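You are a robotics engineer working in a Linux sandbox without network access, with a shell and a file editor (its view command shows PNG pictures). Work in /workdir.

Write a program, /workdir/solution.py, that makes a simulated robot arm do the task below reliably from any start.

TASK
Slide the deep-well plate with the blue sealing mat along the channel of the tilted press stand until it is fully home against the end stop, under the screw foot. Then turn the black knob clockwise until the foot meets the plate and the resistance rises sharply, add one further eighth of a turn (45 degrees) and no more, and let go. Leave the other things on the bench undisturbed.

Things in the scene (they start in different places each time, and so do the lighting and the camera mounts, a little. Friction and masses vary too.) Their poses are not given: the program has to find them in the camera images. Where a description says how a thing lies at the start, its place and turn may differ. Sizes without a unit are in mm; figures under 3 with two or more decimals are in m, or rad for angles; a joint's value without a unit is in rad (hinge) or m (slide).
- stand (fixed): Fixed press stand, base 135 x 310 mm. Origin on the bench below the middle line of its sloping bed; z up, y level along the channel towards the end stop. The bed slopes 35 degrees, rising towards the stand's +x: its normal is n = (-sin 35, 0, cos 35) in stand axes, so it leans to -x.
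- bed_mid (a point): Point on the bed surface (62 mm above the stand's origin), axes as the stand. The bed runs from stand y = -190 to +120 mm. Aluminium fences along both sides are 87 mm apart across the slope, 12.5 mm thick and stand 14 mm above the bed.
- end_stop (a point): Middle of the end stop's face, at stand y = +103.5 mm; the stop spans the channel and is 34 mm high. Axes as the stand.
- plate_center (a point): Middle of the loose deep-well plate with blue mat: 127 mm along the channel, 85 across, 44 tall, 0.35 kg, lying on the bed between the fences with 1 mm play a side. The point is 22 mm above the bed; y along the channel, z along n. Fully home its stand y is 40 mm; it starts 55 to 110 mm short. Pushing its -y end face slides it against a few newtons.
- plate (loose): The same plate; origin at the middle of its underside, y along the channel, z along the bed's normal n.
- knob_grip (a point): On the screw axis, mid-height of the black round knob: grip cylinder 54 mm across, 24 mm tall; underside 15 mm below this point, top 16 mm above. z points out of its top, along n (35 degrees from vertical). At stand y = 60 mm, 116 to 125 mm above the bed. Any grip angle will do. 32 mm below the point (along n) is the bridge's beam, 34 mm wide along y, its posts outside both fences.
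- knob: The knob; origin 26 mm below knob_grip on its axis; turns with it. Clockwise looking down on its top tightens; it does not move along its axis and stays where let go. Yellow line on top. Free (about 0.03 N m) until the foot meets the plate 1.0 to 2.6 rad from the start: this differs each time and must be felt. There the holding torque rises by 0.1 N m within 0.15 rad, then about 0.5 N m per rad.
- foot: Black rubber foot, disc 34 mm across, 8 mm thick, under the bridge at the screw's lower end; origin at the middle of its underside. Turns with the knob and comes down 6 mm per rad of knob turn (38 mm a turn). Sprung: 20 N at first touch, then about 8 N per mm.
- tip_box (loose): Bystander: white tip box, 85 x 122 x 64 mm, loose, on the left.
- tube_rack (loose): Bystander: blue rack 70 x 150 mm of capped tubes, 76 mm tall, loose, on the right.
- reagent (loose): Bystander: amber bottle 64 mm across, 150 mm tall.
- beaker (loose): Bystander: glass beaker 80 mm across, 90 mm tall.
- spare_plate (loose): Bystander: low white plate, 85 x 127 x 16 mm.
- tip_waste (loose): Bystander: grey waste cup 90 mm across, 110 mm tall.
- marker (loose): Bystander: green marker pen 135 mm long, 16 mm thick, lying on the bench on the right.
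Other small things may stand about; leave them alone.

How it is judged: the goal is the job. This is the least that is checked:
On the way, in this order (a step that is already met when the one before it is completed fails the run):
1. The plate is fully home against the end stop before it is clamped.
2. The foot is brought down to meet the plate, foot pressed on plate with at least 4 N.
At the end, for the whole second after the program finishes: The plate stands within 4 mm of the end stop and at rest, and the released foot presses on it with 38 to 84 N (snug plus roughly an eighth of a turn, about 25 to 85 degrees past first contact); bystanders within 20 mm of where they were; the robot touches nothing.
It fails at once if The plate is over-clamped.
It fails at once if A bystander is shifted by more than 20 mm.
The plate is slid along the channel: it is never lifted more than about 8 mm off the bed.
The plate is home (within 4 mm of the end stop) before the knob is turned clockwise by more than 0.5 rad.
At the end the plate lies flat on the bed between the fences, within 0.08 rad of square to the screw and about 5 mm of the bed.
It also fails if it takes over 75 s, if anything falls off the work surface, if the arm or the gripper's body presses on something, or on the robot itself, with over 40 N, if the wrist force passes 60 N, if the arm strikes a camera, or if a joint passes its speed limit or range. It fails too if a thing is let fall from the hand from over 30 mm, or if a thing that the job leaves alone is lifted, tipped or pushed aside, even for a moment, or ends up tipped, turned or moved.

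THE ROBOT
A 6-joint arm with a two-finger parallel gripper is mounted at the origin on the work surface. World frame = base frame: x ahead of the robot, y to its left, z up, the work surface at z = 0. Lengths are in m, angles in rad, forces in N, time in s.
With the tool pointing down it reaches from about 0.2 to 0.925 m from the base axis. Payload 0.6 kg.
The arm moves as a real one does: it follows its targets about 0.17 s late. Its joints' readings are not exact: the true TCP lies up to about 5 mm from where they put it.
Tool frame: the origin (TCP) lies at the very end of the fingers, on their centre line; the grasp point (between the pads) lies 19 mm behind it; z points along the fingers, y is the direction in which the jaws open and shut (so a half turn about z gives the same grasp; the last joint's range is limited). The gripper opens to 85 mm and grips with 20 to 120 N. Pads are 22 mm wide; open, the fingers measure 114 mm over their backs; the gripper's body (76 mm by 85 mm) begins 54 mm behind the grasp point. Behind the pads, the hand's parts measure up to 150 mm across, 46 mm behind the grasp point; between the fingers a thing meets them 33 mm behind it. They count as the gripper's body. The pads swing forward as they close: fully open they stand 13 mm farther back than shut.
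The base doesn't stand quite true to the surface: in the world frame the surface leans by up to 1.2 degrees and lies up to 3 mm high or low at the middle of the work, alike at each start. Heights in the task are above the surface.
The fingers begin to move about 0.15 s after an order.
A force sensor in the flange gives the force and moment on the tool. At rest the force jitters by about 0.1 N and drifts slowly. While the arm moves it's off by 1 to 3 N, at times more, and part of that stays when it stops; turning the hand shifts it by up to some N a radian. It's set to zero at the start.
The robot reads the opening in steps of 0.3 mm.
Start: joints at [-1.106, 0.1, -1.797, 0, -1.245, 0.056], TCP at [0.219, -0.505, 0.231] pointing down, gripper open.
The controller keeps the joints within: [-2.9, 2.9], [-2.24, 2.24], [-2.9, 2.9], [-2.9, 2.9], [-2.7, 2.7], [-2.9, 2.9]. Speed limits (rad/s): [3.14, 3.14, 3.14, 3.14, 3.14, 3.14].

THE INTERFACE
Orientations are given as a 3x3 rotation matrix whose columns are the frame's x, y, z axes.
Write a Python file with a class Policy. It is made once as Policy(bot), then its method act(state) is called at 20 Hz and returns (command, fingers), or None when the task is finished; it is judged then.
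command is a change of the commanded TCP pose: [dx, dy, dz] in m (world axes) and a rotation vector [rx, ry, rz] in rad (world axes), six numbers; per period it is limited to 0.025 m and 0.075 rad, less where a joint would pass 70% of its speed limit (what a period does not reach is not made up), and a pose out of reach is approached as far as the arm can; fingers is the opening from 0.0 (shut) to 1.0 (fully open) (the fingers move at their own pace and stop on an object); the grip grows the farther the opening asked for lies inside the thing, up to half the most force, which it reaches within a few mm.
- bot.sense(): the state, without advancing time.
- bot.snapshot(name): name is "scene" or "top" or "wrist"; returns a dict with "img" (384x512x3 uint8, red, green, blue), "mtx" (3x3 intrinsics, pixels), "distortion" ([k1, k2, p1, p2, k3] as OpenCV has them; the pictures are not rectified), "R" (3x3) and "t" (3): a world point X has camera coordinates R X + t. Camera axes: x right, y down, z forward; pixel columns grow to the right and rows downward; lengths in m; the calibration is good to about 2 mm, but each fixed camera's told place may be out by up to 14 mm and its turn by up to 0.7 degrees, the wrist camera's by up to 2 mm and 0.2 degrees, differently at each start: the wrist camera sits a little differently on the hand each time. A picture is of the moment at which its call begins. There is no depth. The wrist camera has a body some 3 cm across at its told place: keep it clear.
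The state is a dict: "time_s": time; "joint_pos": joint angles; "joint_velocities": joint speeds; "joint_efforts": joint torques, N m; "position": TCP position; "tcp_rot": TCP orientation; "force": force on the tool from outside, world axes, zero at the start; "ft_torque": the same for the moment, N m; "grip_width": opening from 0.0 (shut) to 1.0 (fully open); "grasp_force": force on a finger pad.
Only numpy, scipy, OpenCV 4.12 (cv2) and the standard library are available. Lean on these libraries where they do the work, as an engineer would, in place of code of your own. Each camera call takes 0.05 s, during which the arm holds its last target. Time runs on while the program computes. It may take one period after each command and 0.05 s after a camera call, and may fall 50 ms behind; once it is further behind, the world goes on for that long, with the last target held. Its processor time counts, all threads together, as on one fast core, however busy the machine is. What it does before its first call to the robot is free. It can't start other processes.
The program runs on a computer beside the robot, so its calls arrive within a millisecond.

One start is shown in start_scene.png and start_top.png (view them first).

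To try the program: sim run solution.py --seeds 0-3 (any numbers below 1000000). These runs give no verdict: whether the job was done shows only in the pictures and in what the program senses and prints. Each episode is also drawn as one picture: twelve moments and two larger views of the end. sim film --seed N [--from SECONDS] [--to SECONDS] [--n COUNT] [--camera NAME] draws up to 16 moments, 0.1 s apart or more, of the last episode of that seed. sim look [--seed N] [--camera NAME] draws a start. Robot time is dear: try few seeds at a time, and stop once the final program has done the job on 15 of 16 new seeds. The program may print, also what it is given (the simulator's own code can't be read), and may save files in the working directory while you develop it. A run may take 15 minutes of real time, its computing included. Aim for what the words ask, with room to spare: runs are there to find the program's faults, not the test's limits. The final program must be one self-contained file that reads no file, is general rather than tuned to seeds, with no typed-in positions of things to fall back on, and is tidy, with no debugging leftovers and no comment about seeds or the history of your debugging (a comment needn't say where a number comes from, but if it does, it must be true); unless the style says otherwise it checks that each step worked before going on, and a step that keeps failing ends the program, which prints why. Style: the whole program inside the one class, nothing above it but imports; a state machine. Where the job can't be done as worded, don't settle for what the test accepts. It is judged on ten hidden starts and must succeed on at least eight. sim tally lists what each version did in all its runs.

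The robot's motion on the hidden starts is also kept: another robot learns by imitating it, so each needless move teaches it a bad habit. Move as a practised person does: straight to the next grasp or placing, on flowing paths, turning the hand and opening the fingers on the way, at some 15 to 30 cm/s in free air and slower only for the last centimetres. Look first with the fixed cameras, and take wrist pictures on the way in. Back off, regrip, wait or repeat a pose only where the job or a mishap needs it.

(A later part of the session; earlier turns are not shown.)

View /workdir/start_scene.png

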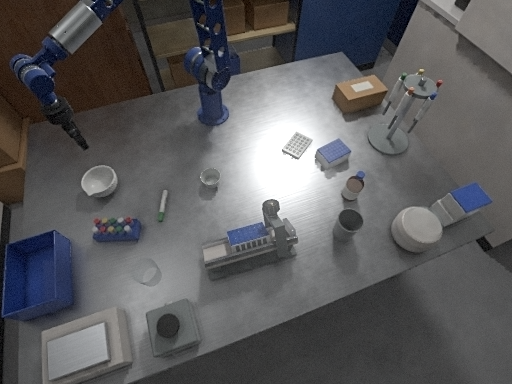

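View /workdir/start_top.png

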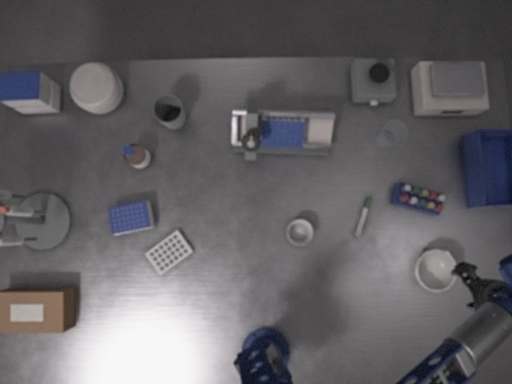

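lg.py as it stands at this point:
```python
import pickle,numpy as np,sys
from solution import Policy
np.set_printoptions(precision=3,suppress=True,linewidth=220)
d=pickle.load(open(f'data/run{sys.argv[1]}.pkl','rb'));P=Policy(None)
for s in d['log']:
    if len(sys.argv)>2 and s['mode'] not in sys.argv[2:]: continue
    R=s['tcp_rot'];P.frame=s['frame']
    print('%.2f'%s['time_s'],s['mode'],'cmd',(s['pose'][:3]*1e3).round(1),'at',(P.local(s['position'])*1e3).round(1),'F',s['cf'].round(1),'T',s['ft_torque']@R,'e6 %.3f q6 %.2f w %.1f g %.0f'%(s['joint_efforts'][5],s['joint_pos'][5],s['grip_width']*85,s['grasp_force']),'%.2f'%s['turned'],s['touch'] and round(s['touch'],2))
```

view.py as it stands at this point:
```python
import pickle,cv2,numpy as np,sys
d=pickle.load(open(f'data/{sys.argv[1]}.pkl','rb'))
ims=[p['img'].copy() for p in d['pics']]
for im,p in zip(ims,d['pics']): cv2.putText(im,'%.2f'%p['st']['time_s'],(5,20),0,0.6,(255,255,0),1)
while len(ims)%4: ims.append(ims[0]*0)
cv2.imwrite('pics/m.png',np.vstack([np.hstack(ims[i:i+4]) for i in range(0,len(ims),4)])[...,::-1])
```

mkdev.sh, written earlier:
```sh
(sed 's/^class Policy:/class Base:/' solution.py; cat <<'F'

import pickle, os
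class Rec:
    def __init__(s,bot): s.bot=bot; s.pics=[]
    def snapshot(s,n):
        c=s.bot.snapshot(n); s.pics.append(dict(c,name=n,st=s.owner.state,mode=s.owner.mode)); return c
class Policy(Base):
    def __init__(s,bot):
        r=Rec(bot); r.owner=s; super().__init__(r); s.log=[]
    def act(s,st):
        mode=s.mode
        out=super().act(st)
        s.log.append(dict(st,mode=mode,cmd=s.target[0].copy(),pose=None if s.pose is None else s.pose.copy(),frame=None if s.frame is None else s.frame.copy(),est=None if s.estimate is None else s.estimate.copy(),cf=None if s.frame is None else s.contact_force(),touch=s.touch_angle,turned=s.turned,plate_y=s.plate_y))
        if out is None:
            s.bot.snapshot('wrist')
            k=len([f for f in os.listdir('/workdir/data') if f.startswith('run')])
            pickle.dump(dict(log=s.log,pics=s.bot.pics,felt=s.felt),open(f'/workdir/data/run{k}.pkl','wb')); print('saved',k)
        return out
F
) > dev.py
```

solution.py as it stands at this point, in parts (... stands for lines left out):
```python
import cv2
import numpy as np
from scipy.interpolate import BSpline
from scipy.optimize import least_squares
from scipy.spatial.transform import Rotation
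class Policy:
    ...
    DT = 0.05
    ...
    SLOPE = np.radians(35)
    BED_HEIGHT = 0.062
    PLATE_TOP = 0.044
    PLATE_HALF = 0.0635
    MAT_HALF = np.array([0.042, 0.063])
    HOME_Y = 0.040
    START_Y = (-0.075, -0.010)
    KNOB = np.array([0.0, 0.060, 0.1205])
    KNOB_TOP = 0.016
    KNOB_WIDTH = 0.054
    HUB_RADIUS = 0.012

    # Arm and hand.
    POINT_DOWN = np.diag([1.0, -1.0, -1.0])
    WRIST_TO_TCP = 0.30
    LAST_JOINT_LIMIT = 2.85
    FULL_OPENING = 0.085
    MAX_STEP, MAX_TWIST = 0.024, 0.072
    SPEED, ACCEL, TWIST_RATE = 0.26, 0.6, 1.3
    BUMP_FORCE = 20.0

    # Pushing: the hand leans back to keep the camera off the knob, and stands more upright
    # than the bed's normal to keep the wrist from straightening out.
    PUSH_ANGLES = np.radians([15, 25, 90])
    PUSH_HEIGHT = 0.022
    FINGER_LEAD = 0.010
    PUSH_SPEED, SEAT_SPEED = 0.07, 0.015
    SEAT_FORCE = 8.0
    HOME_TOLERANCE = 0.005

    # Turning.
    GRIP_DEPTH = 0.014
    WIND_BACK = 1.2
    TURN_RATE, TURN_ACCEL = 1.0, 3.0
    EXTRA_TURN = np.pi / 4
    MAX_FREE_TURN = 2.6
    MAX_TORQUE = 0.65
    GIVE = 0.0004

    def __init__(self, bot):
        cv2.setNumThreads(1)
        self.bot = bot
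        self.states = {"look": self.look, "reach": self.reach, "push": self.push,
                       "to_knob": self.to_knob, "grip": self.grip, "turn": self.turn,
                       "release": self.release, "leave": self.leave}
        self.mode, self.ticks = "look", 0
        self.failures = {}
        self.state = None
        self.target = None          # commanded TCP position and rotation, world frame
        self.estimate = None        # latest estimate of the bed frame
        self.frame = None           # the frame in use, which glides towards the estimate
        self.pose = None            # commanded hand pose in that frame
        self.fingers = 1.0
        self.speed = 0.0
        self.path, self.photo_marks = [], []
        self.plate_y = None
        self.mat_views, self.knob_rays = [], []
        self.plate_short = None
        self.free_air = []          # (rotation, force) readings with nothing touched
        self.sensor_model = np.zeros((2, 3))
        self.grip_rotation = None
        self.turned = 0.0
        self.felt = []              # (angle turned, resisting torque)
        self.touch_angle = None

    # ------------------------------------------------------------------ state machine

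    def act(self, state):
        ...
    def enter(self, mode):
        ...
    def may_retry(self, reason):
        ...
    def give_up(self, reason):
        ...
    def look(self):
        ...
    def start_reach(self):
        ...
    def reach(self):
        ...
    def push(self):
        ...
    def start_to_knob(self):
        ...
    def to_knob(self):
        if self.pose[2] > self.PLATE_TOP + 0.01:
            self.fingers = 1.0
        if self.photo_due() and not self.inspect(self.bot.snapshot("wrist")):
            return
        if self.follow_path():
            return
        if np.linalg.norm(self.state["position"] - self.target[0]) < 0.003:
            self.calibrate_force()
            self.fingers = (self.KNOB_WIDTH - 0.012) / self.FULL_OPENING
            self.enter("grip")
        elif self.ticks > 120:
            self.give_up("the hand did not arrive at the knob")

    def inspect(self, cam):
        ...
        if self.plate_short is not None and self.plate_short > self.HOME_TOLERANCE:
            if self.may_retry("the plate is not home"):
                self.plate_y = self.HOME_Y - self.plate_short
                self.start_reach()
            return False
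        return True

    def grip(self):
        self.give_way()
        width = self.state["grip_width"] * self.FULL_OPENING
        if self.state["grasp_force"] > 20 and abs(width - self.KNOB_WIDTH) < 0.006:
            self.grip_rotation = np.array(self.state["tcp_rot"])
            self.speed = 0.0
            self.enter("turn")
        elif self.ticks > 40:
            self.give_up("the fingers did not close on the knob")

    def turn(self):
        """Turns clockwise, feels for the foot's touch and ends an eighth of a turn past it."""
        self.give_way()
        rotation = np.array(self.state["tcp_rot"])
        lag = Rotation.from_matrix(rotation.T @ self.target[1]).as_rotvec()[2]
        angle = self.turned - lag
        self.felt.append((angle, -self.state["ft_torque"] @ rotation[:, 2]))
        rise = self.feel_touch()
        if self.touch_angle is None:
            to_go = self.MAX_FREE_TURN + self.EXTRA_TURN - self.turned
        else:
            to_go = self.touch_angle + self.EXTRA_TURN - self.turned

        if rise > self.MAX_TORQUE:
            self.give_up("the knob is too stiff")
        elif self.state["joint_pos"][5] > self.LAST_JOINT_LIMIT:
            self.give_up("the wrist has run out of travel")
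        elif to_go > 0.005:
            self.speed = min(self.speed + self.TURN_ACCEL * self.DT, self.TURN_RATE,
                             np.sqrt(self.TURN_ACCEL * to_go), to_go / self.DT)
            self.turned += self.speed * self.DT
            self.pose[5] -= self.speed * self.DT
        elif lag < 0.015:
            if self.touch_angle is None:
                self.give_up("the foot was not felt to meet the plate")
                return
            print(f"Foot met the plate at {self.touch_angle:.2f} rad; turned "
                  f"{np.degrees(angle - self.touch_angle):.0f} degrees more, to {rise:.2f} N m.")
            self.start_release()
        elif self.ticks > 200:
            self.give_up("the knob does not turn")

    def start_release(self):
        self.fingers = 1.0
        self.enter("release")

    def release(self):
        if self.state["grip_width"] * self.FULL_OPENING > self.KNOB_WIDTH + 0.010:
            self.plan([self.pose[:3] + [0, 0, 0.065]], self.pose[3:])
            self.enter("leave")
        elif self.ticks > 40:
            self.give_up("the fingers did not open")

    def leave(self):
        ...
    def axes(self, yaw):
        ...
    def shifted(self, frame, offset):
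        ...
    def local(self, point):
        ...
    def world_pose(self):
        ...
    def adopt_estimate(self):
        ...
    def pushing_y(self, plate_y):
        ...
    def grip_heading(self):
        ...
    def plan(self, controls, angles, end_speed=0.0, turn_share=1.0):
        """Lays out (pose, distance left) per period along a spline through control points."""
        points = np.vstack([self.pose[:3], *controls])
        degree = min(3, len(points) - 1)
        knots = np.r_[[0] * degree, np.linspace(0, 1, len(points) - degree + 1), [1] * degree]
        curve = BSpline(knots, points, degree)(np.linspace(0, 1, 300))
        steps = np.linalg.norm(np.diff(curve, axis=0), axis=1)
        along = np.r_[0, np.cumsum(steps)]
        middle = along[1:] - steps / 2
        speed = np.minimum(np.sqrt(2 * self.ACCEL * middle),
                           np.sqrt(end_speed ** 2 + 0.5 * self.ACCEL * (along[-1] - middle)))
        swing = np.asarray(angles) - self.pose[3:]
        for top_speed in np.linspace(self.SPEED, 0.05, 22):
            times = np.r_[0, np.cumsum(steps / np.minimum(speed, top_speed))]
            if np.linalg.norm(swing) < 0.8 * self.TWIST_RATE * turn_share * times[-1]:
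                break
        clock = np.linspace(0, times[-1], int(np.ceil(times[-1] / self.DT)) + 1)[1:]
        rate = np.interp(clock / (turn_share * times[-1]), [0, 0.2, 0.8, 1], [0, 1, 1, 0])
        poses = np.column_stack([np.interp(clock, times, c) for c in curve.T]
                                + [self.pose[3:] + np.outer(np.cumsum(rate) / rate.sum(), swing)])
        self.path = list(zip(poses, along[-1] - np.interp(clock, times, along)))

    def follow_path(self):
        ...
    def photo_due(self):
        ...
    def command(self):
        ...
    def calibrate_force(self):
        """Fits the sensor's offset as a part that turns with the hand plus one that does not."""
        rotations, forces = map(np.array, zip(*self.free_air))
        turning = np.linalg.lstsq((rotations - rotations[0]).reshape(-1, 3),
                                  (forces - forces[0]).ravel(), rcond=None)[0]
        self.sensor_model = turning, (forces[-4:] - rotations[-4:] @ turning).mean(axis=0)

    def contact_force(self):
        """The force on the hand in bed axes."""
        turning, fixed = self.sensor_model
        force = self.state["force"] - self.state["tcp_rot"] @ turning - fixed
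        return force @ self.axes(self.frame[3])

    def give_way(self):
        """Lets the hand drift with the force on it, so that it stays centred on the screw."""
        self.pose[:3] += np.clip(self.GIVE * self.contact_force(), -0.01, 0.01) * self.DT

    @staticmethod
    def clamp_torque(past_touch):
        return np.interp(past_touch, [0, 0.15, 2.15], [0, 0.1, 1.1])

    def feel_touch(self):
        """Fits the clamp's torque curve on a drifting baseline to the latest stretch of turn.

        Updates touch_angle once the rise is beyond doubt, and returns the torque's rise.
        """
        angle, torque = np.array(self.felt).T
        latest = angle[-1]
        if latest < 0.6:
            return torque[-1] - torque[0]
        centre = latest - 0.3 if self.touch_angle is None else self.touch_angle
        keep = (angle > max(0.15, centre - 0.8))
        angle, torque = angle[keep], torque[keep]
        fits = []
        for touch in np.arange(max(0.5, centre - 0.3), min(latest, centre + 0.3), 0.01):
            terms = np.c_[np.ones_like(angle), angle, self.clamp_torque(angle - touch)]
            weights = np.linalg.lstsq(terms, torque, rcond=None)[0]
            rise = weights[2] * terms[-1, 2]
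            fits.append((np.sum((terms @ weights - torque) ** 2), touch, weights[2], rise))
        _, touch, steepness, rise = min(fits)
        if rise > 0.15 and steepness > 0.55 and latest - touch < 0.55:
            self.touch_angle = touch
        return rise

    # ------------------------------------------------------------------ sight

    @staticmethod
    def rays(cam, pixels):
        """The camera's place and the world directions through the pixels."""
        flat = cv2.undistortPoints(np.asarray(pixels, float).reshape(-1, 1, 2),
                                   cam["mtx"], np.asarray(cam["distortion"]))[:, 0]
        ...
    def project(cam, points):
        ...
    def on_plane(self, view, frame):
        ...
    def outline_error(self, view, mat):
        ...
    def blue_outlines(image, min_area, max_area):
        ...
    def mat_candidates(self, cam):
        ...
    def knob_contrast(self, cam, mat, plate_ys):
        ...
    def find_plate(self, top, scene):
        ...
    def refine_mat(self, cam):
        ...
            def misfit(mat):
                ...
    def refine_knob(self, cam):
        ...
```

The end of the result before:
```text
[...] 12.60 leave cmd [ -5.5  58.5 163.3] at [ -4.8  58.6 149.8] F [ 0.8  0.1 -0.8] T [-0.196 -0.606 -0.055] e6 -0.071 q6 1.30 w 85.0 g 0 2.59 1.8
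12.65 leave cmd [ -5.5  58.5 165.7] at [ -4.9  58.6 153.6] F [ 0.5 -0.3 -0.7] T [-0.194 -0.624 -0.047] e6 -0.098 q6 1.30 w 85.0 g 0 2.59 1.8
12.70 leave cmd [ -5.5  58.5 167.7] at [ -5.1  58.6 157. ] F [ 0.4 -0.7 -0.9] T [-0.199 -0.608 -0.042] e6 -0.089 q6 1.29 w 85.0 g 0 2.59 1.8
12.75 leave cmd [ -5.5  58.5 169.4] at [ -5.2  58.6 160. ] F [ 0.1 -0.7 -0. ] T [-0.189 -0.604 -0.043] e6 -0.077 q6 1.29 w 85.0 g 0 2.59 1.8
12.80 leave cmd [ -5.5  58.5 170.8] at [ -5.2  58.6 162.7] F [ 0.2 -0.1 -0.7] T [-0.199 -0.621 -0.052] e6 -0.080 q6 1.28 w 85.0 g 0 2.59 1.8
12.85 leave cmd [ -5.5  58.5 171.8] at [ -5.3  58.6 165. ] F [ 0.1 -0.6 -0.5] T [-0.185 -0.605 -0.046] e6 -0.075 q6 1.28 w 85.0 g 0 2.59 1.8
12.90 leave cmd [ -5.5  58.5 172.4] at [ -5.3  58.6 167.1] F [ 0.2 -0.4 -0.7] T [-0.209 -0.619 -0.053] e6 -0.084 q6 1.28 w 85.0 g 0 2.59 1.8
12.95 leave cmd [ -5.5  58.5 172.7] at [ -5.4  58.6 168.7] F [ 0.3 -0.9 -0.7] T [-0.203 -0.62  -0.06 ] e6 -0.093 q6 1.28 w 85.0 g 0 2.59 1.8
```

```bash
cd /workdir; python3 - <<'E'
import re
s=open('solution.py').read()
def rep(a,b):
    global s
    assert a in s,a
    s=s.replace(a,b)
def between(a,b,new):
    global s
    i=s.index(a); j=s.index(b,i); s=s[:i]+new+s[j:]
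rep("    SPEED, ACCEL, TWIST_RATE = 0.26, 0.6, 1.3\n","    SENSOR_TO_GRIP = 0.16\n    SPEED, ACCEL, BRAKE, TWIST_RATE = 0.26, 0.6, 0.3, 1.35\n")
rep("0.5 * self.ACCEL * (along","2 * self.BRAKE * (along")
rep("""    MAX_TORQUE = 0.65
    GIVE = 0.0004
""","""    CLAMP_STIFFNESS = 0.5
    TOUCH_TORQUE, TIGHT_TORQUE, JAM_TORQUE = 0.15, 0.25, 0.55
    GIVE, TILT_GIVE = 0.0004, 0.008
""")
rep("""        self.free_air = []          # (rotation, force) readings with nothing touched
        self.sensor_model = np.zeros((2, 3))
        self.grip_rotation = None
""","""        self.free_air = []          # (rotation, force) readings with nothing touched
        self.sensor_model = np.zeros((2, 3))
        self.rest_moment = np.zeros(3)
""")
rep("""        self.touch_angle = None

""","""        self.touch_angle = None
        self.free_torque = 0.0

""")
rep("""            self.fingers = 1.0
        if self.photo_due() and not""","""            self.fingers = 0.9
        if self.photo_due() and not""")
rep("""            self.fingers = (self.KNOB_WIDTH - 0.012) / self.FULL_OPENING
            self.enter("grip")""","""            self.enter("grip")""")
between("    def grip(self):","    def start_release",'''    def grip(self):
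        """Closes gently on the knob while the hand gives way to it."""
        self.give_way()
        self.fingers = (self.KNOB_WIDTH + max(0.008 - 0.002 * self.ticks, -0.010)) / self.FULL_OPENING
        width = self.state["grip_width"] * self.FULL_OPENING
        if self.state["grasp_force"] > 25 and abs(width - self.KNOB_WIDTH) < 0.006 and self.ticks > 8:
            self.speed = 0.0
            self.enter("turn")
        elif self.ticks > 40:
            self.give_up("the fingers did not close on the knob")

    def turn(self):
        """Turns clockwise, feels for the foot's touch and ends an eighth of a turn past it."""
        self.give_way()
        rotation = self.state["tcp_rot"]
        lag = Rotation.from_matrix(rotation.T @ self.target[1]).as_rotvec()[2]
        angle, torque = self.turned - lag, -self.state["ft_torque"] @ rotation[:, 2]
        self.felt.append((angle, torque))
        if self.touch_angle is None or angle < self.touch_angle + 0.45:
            self.feel_touch()
        touched = self.touch_angle is not None
        to_go = (self.touch_angle if touched else self.MAX_FREE_TURN) + self.EXTRA_TURN - self.turned

        if not touched and torque - self.felt[0][1] > self.JAM_TORQUE or self.ticks > 200:
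            self.give_up("the knob is stuck")
        elif self.state["joint_pos"][5] > self.LAST_JOINT_LIMIT:
            self.give_up("the wrist has run out of travel")
        elif to_go > 0.002:
            self.speed = min(self.speed + self.TURN_ACCEL * self.DT, self.TURN_RATE,
                             np.sqrt(self.TURN_ACCEL * to_go), to_go / self.DT)
            self.turned += self.speed * self.DT
            self.pose[5] -= self.speed * self.DT
        elif lag < 0.02:
            rise = torque - self.free_torque
            if touched and rise > self.TIGHT_TORQUE:
                print(f"Foot met the plate at {self.touch_angle:.2f} rad; turned "
                      f"{np.degrees(angle - self.touch_angle):.0f} degrees more, to {rise:.2f} N m.")
                self.start_release()
            else:
                self.give_up("the foot was not felt to press on the plate")

''')
rep("self.pose[:3] + [0, 0, 0.065]","self.pose[:3] + [0, 0, 0.05]")
rep("""@ turning).mean(axis=0)
""","""@ turning).mean(axis=0)
        self.rest_moment = self.state["ft_torque"]
""")
between("    def give_way(self):","    # ------------------------------------------------------------------ sight",'''    def give_way(self):
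        """Lets the hand drift and tilt with the load on it, so that it stays on the screw's axis."""
        force = self.contact_force()
        moment = (self.state["ft_torque"] - self.rest_moment) @ self.axes(self.frame[3])
        moment -= np.cross([0, 0, -self.SENSOR_TO_GRIP], force)
        self.pose[:3] += np.clip(self.GIVE * force, -0.01, 0.01) * self.DT
        self.pose[3:5] += np.clip(self.TILT_GIVE * moment[[1, 0]], -0.03, 0.03) * self.DT

    def feel_touch(self):
        """Fits the latest stretch of torque as a drifting baseline, then a step and a steady rise.

        Sets touch_angle to the start of the step, or to None while no rise is beyond doubt.
        """
        angle, torque = np.array(self.felt).T
        latest = angle[-1]
        if latest < 0.6:
            return
        recent = angle > max(0.15, latest - 1.2)
        angle, torque = angle[recent], torque[recent]
        fits = []
        for touch in np.arange(max(0.45, latest - 0.6), latest, 0.01):
            past = np.maximum(angle - touch, 0)
            terms = np.column_stack([np.ones_like(past), angle - touch, np.minimum(past / 0.08, 1)])
            rest = torque - self.CLAMP_STIFFNESS * past
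            weights = np.linalg.lstsq(terms, rest, rcond=None)[0]
            fits.append((np.sum((terms @ weights - rest) ** 2), touch, weights[0], weights[2]))
        _, touch, self.free_torque, step = min(fits)
        rise = step + self.CLAMP_STIFFNESS * (latest - touch)
        sure = latest - touch > 0.12 and step > -0.03 and rise > self.TOUCH_TORQUE
        self.touch_angle = touch if sure else None

''')
open('solution.py','w').write(s)
E
cat > an.py <<'E'
import pickle,numpy as np,sys,cv2
from solution import Policy
np.set_printoptions(precision=1,suppress=True,linewidth=220)
def line(P,c,fr):
    im=c['img'].astype(int); m=(np.minimum(im[...,0],im[...,1])-im[...,2]>25)
    px=np.argwhere(m)[:,::-1]; top=P.shifted(fr,P.KNOB+[0,0,.016]); uv=P.on_plane(P.rays(c,px),top); uv=uv[np.hypot(*uv.T)<0.036]
    if len(uv)<20: return np.nan
    w,v=np.linalg.eigh(np.cov(uv.T)); d=v[:,1]*np.sign(v[:,1]@uv.mean(0)); return np.arctan2(d[1],d[0])
for k in sys.argv[1:]:
    d=pickle.load(open(f'data/run{k}.pkl','rb'));P=Policy(None);L=d['log']
    print('run',k,' '.join('%s@%.1f'%(s['mode'],s['time_s']) for i,s in enumerate(L) if i==0 or L[i-1]['mode']!=s['mode']),'end %.1f'%L[-1]['time_s'], 'gaps',[round(b['time_s']-a['time_s'],2) for a,b in zip(L,L[1:]) if b['time_s']-a['time_s']>0.06])
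    g=lambda m:[s for s in L if s['mode']==m]
    pu=g('push');F=np.array([s['cf'] for s in pu]);P.frame=pu[0]['frame']
    print('  push: slide %.1f  stop at %.1f (exp -33.5) fixed-cam err'%(-np.median(F[8:,1]),1e3*P.local(pu[-1]['position'])[1]),1e3*P.local(L[0]['est'][:3]),'%.3f'%(L[0]['est'][3]-P.frame[3]),'peak',max(np.linalg.norm(s['cf']) for s in g('to_knob')[:6]).round(1),'minFz',min(s['cf'][2] for s in g('to_knob')[:8]).round(1))
    tk=g('to_knob');P.frame=tk[0]['frame'];E=[tk[0]['est']]
    for s in tk:
        if np.abs(s['est']-E[-1]).max()>0:E.append(s['est'])
    print('  knob corr',*[1e3*P.local(e[:3]) for e in E[1:]])
    if not g('turn'): continue
    tu=g('turn');T0=tk[-1]['ft_torque']
    print('  grip peak',max(np.linalg.norm(s['cf']) for s in g('grip')+tu[:4]).round(1),'turn maxF',np.abs([s['cf'] for s in tu[5:]]).max(0),'maxM %.1f'%max(np.linalg.norm(s['ft_torque']-T0) for s in tu),'drift',1e3*(tu[-1]['pose']-tk[-1]['pose'])[:3],np.degrees(tu[-1]['pose'][3:5]),'q6 %.2f..%.2f min %.2f'%(tu[0]['joint_pos'][5],tu[-1]['joint_pos'][5],min(s['joint_pos'][5] for s in L)),'grip %.0f'%tu[-1]['grasp_force'])
    a=[c for c in d['pics'] if c['mode']=='to_knob'][-1];b=d['pics'][-1];fr=L[-1]['frame']
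    turn=(line(P,a,fr)-line(P,b,fr))%(2*np.pi)
    print('  hand turned %.3f, knob line turned %.3f, touch %.3f -> past %.1f deg'%(L[-1]['turned'],turn,L[-1]['touch'] or np.nan,np.degrees(turn-(L[-1]['touch'] or np.nan))))
    f=np.array(d['felt']); t=L[-1]['touch'] or 0
    print('  torque',' '.join('%.2f'%(v-f[0,1]) for v in np.interp(np.arange(0,t-0.2,0.2),*f.T)),'|',' '.join('%+.2f:%.2f'%(x-t,v-f[0,1]) for x,v in f if -0.16<x-t<0.2),'| end %.2f'%(f[-1,1]-f[0,1]))
E
bash mkdev.sh; sim run dev.py --seeds 0-2; python3 an.py 1 2 3 4
```

```text
seed 0: ran (13.5 s)
  peaks (forces smoothed over 0.04 s; joint_speed as a share of its limit): {'wrist_N': 22.83, 'joint_speed': 0.52}
  printed:
    Plate stopped after 86 mm.
    Plate seen 0.8 mm short of home.
    Foot met the plate at 1.88 rad; turned 44 degrees more, to 0.64 N m.
    saved 2
seed 1: ran (14.35 s)
  peaks (forces smoothed over 0.04 s; joint_speed as a share of its limit): {'wrist_N': 22.37, 'joint_speed': 0.52}
  printed:
    Plate stopped after 86 mm.
    Plate seen 0.6 mm short of home.
    Foot met the plate at 2.21 rad; turned 44 degrees more, to 0.58 N m.
    saved 3
seed 2: ran (13.3 s)
  peaks (forces smoothed over 0.04 s; joint_speed as a share of its limit): {'wrist_N': 23.85, 'joint_speed': 0.5}
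  printed:
    Plate stopped after 101 mm.
    Plate seen -0.9 mm short of home.
    Foot met the plate at 1.25 rad; turned 44 degrees more, to 0.70 N m.
    saved 4
seed 0 drawn, picture: /workdir/pics/film_17_0.png
seed 1 drawn, picture: /workdir/pics/film_17_1.png
seed 2 drawn, picture: /workdir/pics/film_17_2.png
3 run
run 1 look@0.0 reach@0.1 push@3.5 to_knob@5.7 grip@8.1 turn@8.5 release@11.7 leave@11.9 end 12.9 gaps [0.15, 0.1, 0.1, 0.1, 0.1, 0.1, 0.1]
  push: slide 1.5  stop at -31.1 (exp -33.5) fixed-cam err [-9.7  0.6 -0.5] 0.000 peak 15.6 minFz -1.6
  knob corr [ 4.  -1.5  0. ] [ 3.7 -2.3  2.4] [ 3.6 -2.5  3.3]
  grip peak 42.2 turn maxF [6.3 3.6 6.7] maxM 4.3 drift [-5.5 -1.5  1.2] [0. 0.] q6 -1.24..1.34 min -2.25 grip 63
  hand turned 2.585, knob line turned 2.551, touch 1.801 -> past 43.0 deg
  torque 0.00 0.04 0.04 0.04 0.06 0.05 0.04 0.03 0.02 | -0.15:0.01 -0.10:0.00 -0.05:0.01 +0.00:-0.01 +0.05:-0.02 +0.10:0.05 +0.15:0.26 +0.20:0.28 | end 0.54
run 2 look@0.0 reach@0.1 push@3.4 to_knob@5.5 grip@7.5 turn@8.0 release@11.2 leave@11.5 end 12.2 gaps [0.15, 0.1, 0.1, 0.1, 0.1, 0.1, 0.1]
  push: slide 1.6  stop at -31.6 (exp -33.5) fixed-cam err [-9.3  0.2  0.5] -0.004 peak 14.4 minFz -1.4
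  knob corr [ 5. -1. -0.] [ 4.6 -1.9  2.7] [ 4.3 -2.1  3.4]
  grip peak 20.1 turn maxF [7.1 4.9 4.4] maxM 2.7 drift [-5.8 -1.5  1. ] [0.9 1.3] q6 -1.24..1.36 min -2.27 grip 63
  hand turned 2.669, knob line turned 2.632, touch 1.884 -> past 42.9 deg
  torque 0.00 0.01 0.02 0.03 0.03 0.03 0.01 0.02 -0.01 | -0.13:-0.01 -0.08:-0.03 -0.03:-0.03 +0.01:-0.00 +0.06:0.24 +0.11:0.27 +0.16:0.30 | end 0.61
run 3 look@0.0 reach@0.1 push@3.8 to_knob@6.0 grip@8.1 turn@8.5 release@12.1 leave@12.3 end 13.0 gaps [0.15, 0.1, 0.1, 0.1, 0.1, 0.1, 0.1]
  push: slide 1.3  stop at -31.7 (exp -33.5) fixed-cam err [-6.1  9.3 -2.5] 0.002 peak 11.7 minFz -1.0
  knob corr [ 6.  -1.5 -0. ] [ 5.7 -2.2  2.4] [ 5.5 -2.4  3.9]
  grip peak 20.0 turn maxF [3.8 2.2 4.4] maxM 1.6 drift [-3.   1.7  0.8] [-0.4  1. ] q6 -1.21..1.74 min -2.53 grip 63
  hand turned 3.000, knob line turned 2.962, touch 2.214 -> past 42.9 deg
  torque 0.00 0.10 0.12 0.12 0.13 0.12 0.14 0.12 0.10 0.08 0.06 | -0.11:0.04 -0.06:0.04 -0.01:0.04 +0.03:0.14 +0.08:0.29 +0.13:0.32 +0.18:0.33 | end 0.61
run 4 look@0.0 reach@0.1 push@3.4 to_knob@6.0 grip@8.0 turn@8.4 release@11.1 leave@11.3 end 11.9 gaps [0.15, 0.1, 0.1, 0.1, 0.1, 0.1, 0.1]
  push: slide 1.3  stop at -27.8 (exp -33.5) fixed-cam err [-2.2  6.4 -4.4] -0.026 peak 11.0 minFz -2.1
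  knob corr [ 1. -3. -0.] [ 1. -3. -0.] [ 0.8 -3.3  1.4]
  grip peak 21.4 turn maxF [5.  3.  5.2] maxM 2.7 drift [-3.7  0.4  1.8] [0.9 1.1] q6 -1.16..0.78 min -2.41 grip 63
  hand turned 2.040, knob line turned 1.984, touch 1.255 -> past 41.8 deg
  torque 0.00 0.05 0.04 0.05 0.05 0.05 | -0.15:0.04 -0.10:0.04 -0.05:0.04 -0.00:0.05 +0.04:0.21 +0.09:0.33 +0.14:0.35 +0.19:0.38 | end 0.75
```

View /workdir/pics/film_17_2.png

```bash
cd /workdir; python3 - <<'E'
import pickle,numpy as np
L=pickle.load(open('data/run4.pkl','rb'))['log']
for m in ('reach','push','to_knob','leave'):
    print(m,[int(100*np.linalg.norm(b['position']-a['position'])/(b['time_s']-a['time_s'])) for a,b in zip(L,L[1:]) if a['mode']==m])
E
python3 lg.py 4 grip turn | head -18; python3 view.py run4
```

View /workdir/pics/m.png

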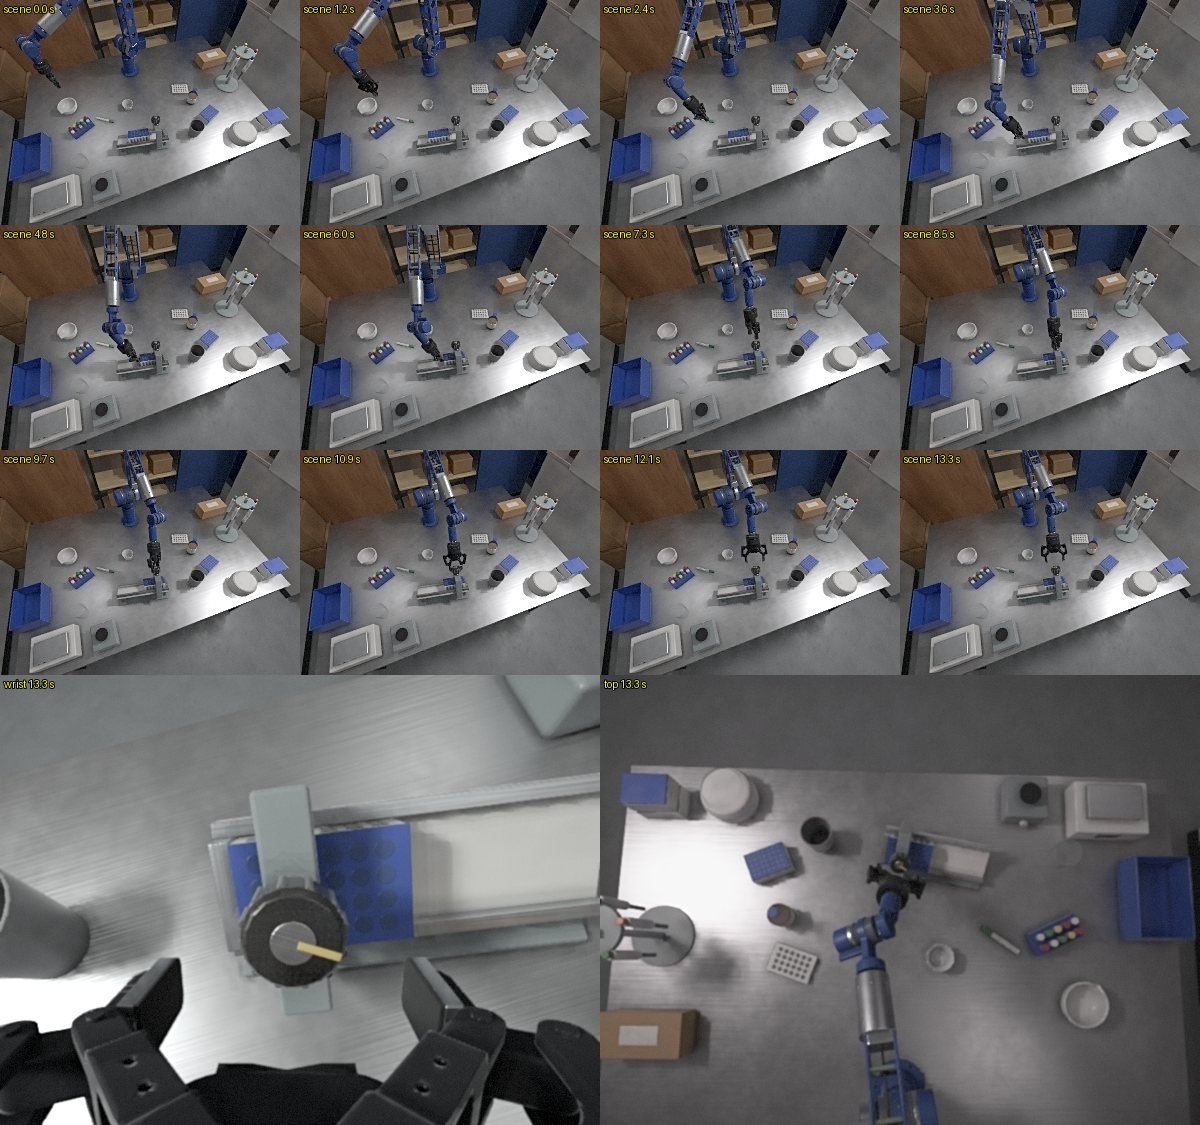

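```text
reach [0, 0, 1, 4, 6, 9, 12, 14, 17, 18, 19, 20, 20, 20, 20, 20, 20, 20, 20, 20, 20, 20, 20, 20, 20, 20, 20, 20, 20, 20, 20, 20, 20, 20, 20, 20, 20, 20, 20, 20, 20, 20, 20, 19, 14, 15, 16, 18, 17, 14, 15, 17, 16, 13, 12, 13, 13, 12, 11, 10, 9]
push [7, 6, 5, 5, 5, 6, 6, 6, 6, 6, 7, 7, 7, 7, 7, 7, 7, 7, 7, 7, 7, 7, 7, 7, 7, 7, 7, 7, 6, 6, 6, 5, 4, 3, 2, 1, 1, 1, 1, 1, 1, 1, 1, 1, 1, 1, 1, 1, 0, 0, 0, 0]
to_knob [0, 0, 0, 2, 5, 8, 10, 13, 16, 18, 21, 23, 24, 24, 24, 24, 24, 24, 22, 18, 16, 16, 16, 13, 12, 13, 13, 10, 9, 9, 9, 9, 8, 7, 5, 4, 2, 1]
leave [0, 0, 1, 2, 5, 7, 9, 11, 11, 10, 9, 8, 6]
8.00 grip cmd [  0.   60.  106.5] at [ -0.2  59.9 107.6] F [ 0.7  0.1 -0.1] T [ 0.294  0.092 -0.047] e6 0.074 q6 -1.16 w 76.5 g 0 0.00 None
8.05 grip cmd [  0.   60.  106.5] at [ -0.1  59.8 107.2] F [0.5 0.3 0. ] T [ 0.298  0.095 -0.054] e6 0.084 q6 -1.16 w 76.5 g 0 0.00 None
8.10 grip cmd [  0.   60.  106.5] at [  0.   59.8 107. ] F [0.8 0.1 0.4] T [ 0.277  0.107 -0.034] e6 0.085 q6 -1.16 w 76.5 g 0 0.00 None
8.15 grip cmd [  0.1  60.  106.5] at [  0.2  59.9 106.9] F [ 0.7  0.4 -0.1] T [ 0.297  0.096 -0.04 ] e6 0.076 q6 -1.16 w 76.5 g 0 0.00 None
8.20 grip cmd [  0.1  60.  106.5] at [  0.3  59.9 106.9] F [0.7 0.4 0.1] T [ 0.298  0.104 -0.049] e6 0.073 q6 -1.16 w 70.9 g 0 0.00 None
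8.25 grip cmd [  0.1  60.  106.5] at [  0.3  59.9 106.9] F [0.2 0.4 0.3] T [ 0.293  0.099 -0.06 ] e6 0.083 q6 -1.16 w 63.9 g 0 0.00 None
8.30 grip cmd [ -0.1  60.  106.7] at [ -0.7  59.4 106.7] F [-8.6 -1.7  7.7] T [ 1.864  0.221 -0.026] e6 0.046 q6 -1.16 w 57.0 g 4 0.00 None
8.35 grip cmd [ -0.2  60.  106.7] at [ -2.1  58.7 106.4] F [-2.7 -0.9  3.1] T [ 1.05   0.087 -0.049] e6 0.044 q6 -1.16 w 54.2 g 2 0.00 None
8.40 grip cmd [ -0.3  60.  107.1] at [ -2.2  58.6 106.6] F [-8.   0.9 19.8] T [ 1.978  0.713 -0.027] e6 0.072 q6 -1.16 w 52.6 g 34 0.00 None
8.45 turn cmd [ -0.5  60.  107.5] at [ -2.2  58.6 106.9] F [-8.4 -0.4 17. ] T [ 2.131  0.56  -0.04 ] e6 0.071 q6 -1.16 w 52.1 g 59 0.01 None
8.50 turn cmd [ -0.6  60.  107.8] at [ -2.3  58.6 106.9] F [-7.2 -0.  15.8] T [ 1.91   0.505 -0.034] e6 0.093 q6 -1.16 w 52.1 g 59 0.02 None
8.55 turn cmd [ -0.8  60.  108. ] at [ -2.3  58.6 106.9] F [-6.5  0.1 12.4] T [ 1.742  0.494 -0.077] e6 0.124 q6 -1.16 w 52.1 g 60 0.05 None
8.60 turn cmd [ -0.9  60.  108.2] at [ -2.3  58.6 107. ] F [-4.9 -0.2  7.8] T [ 1.501  0.361 -0.073] e6 0.129 q6 -1.15 w 51.9 g 61 0.08 None
8.65 turn cmd [ -0.9  60.  108.3] at [ -2.3  58.6 107. ] F [-3.6 -0.4  4.1] T [ 1.285  0.252 -0.089] e6 0.137 q6 -1.14 w 51.9 g 62 0.11 None
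8.70 turn cmd [ -1.   60.  108.3] at [ -2.4  58.6 107. ] F [-2.8 -0.6  1.3] T [ 1.152  0.141 -0.093] e6 0.129 q6 -1.13 w 51.9 g 62 0.16 None
8.75 turn cmd [ -1.   60.  108.3] at [ -2.5  58.6 107.1] F [-2.4 -0.8 -1. ] T [ 1.095  0.04  -0.08 ] e6 0.168 q6 -1.11 w 51.9 g 62 0.21 None
8.80 turn cmd [ -1.1  59.9 108.3] at [ -2.5  58.5 107.1] F [-1.7 -1.3 -0.9] T [ 1.096 -0.052 -0.075] e6 0.171 q6 -1.08 w 51.9 g 63 0.26 None
8.85 turn cmd [ -1.1  59.9 108.2] at [ -2.6  58.5 107.1] F [-2.  -0.8 -1. ] T [ 1.082 -0.055 -0.088] e6 0.137 q6 -1.04 w 51.9 g 63 0.31 None
Exception ignored on flushing sys.stdout:
BrokenPipeError: [Errno 32] Broken pipe
```

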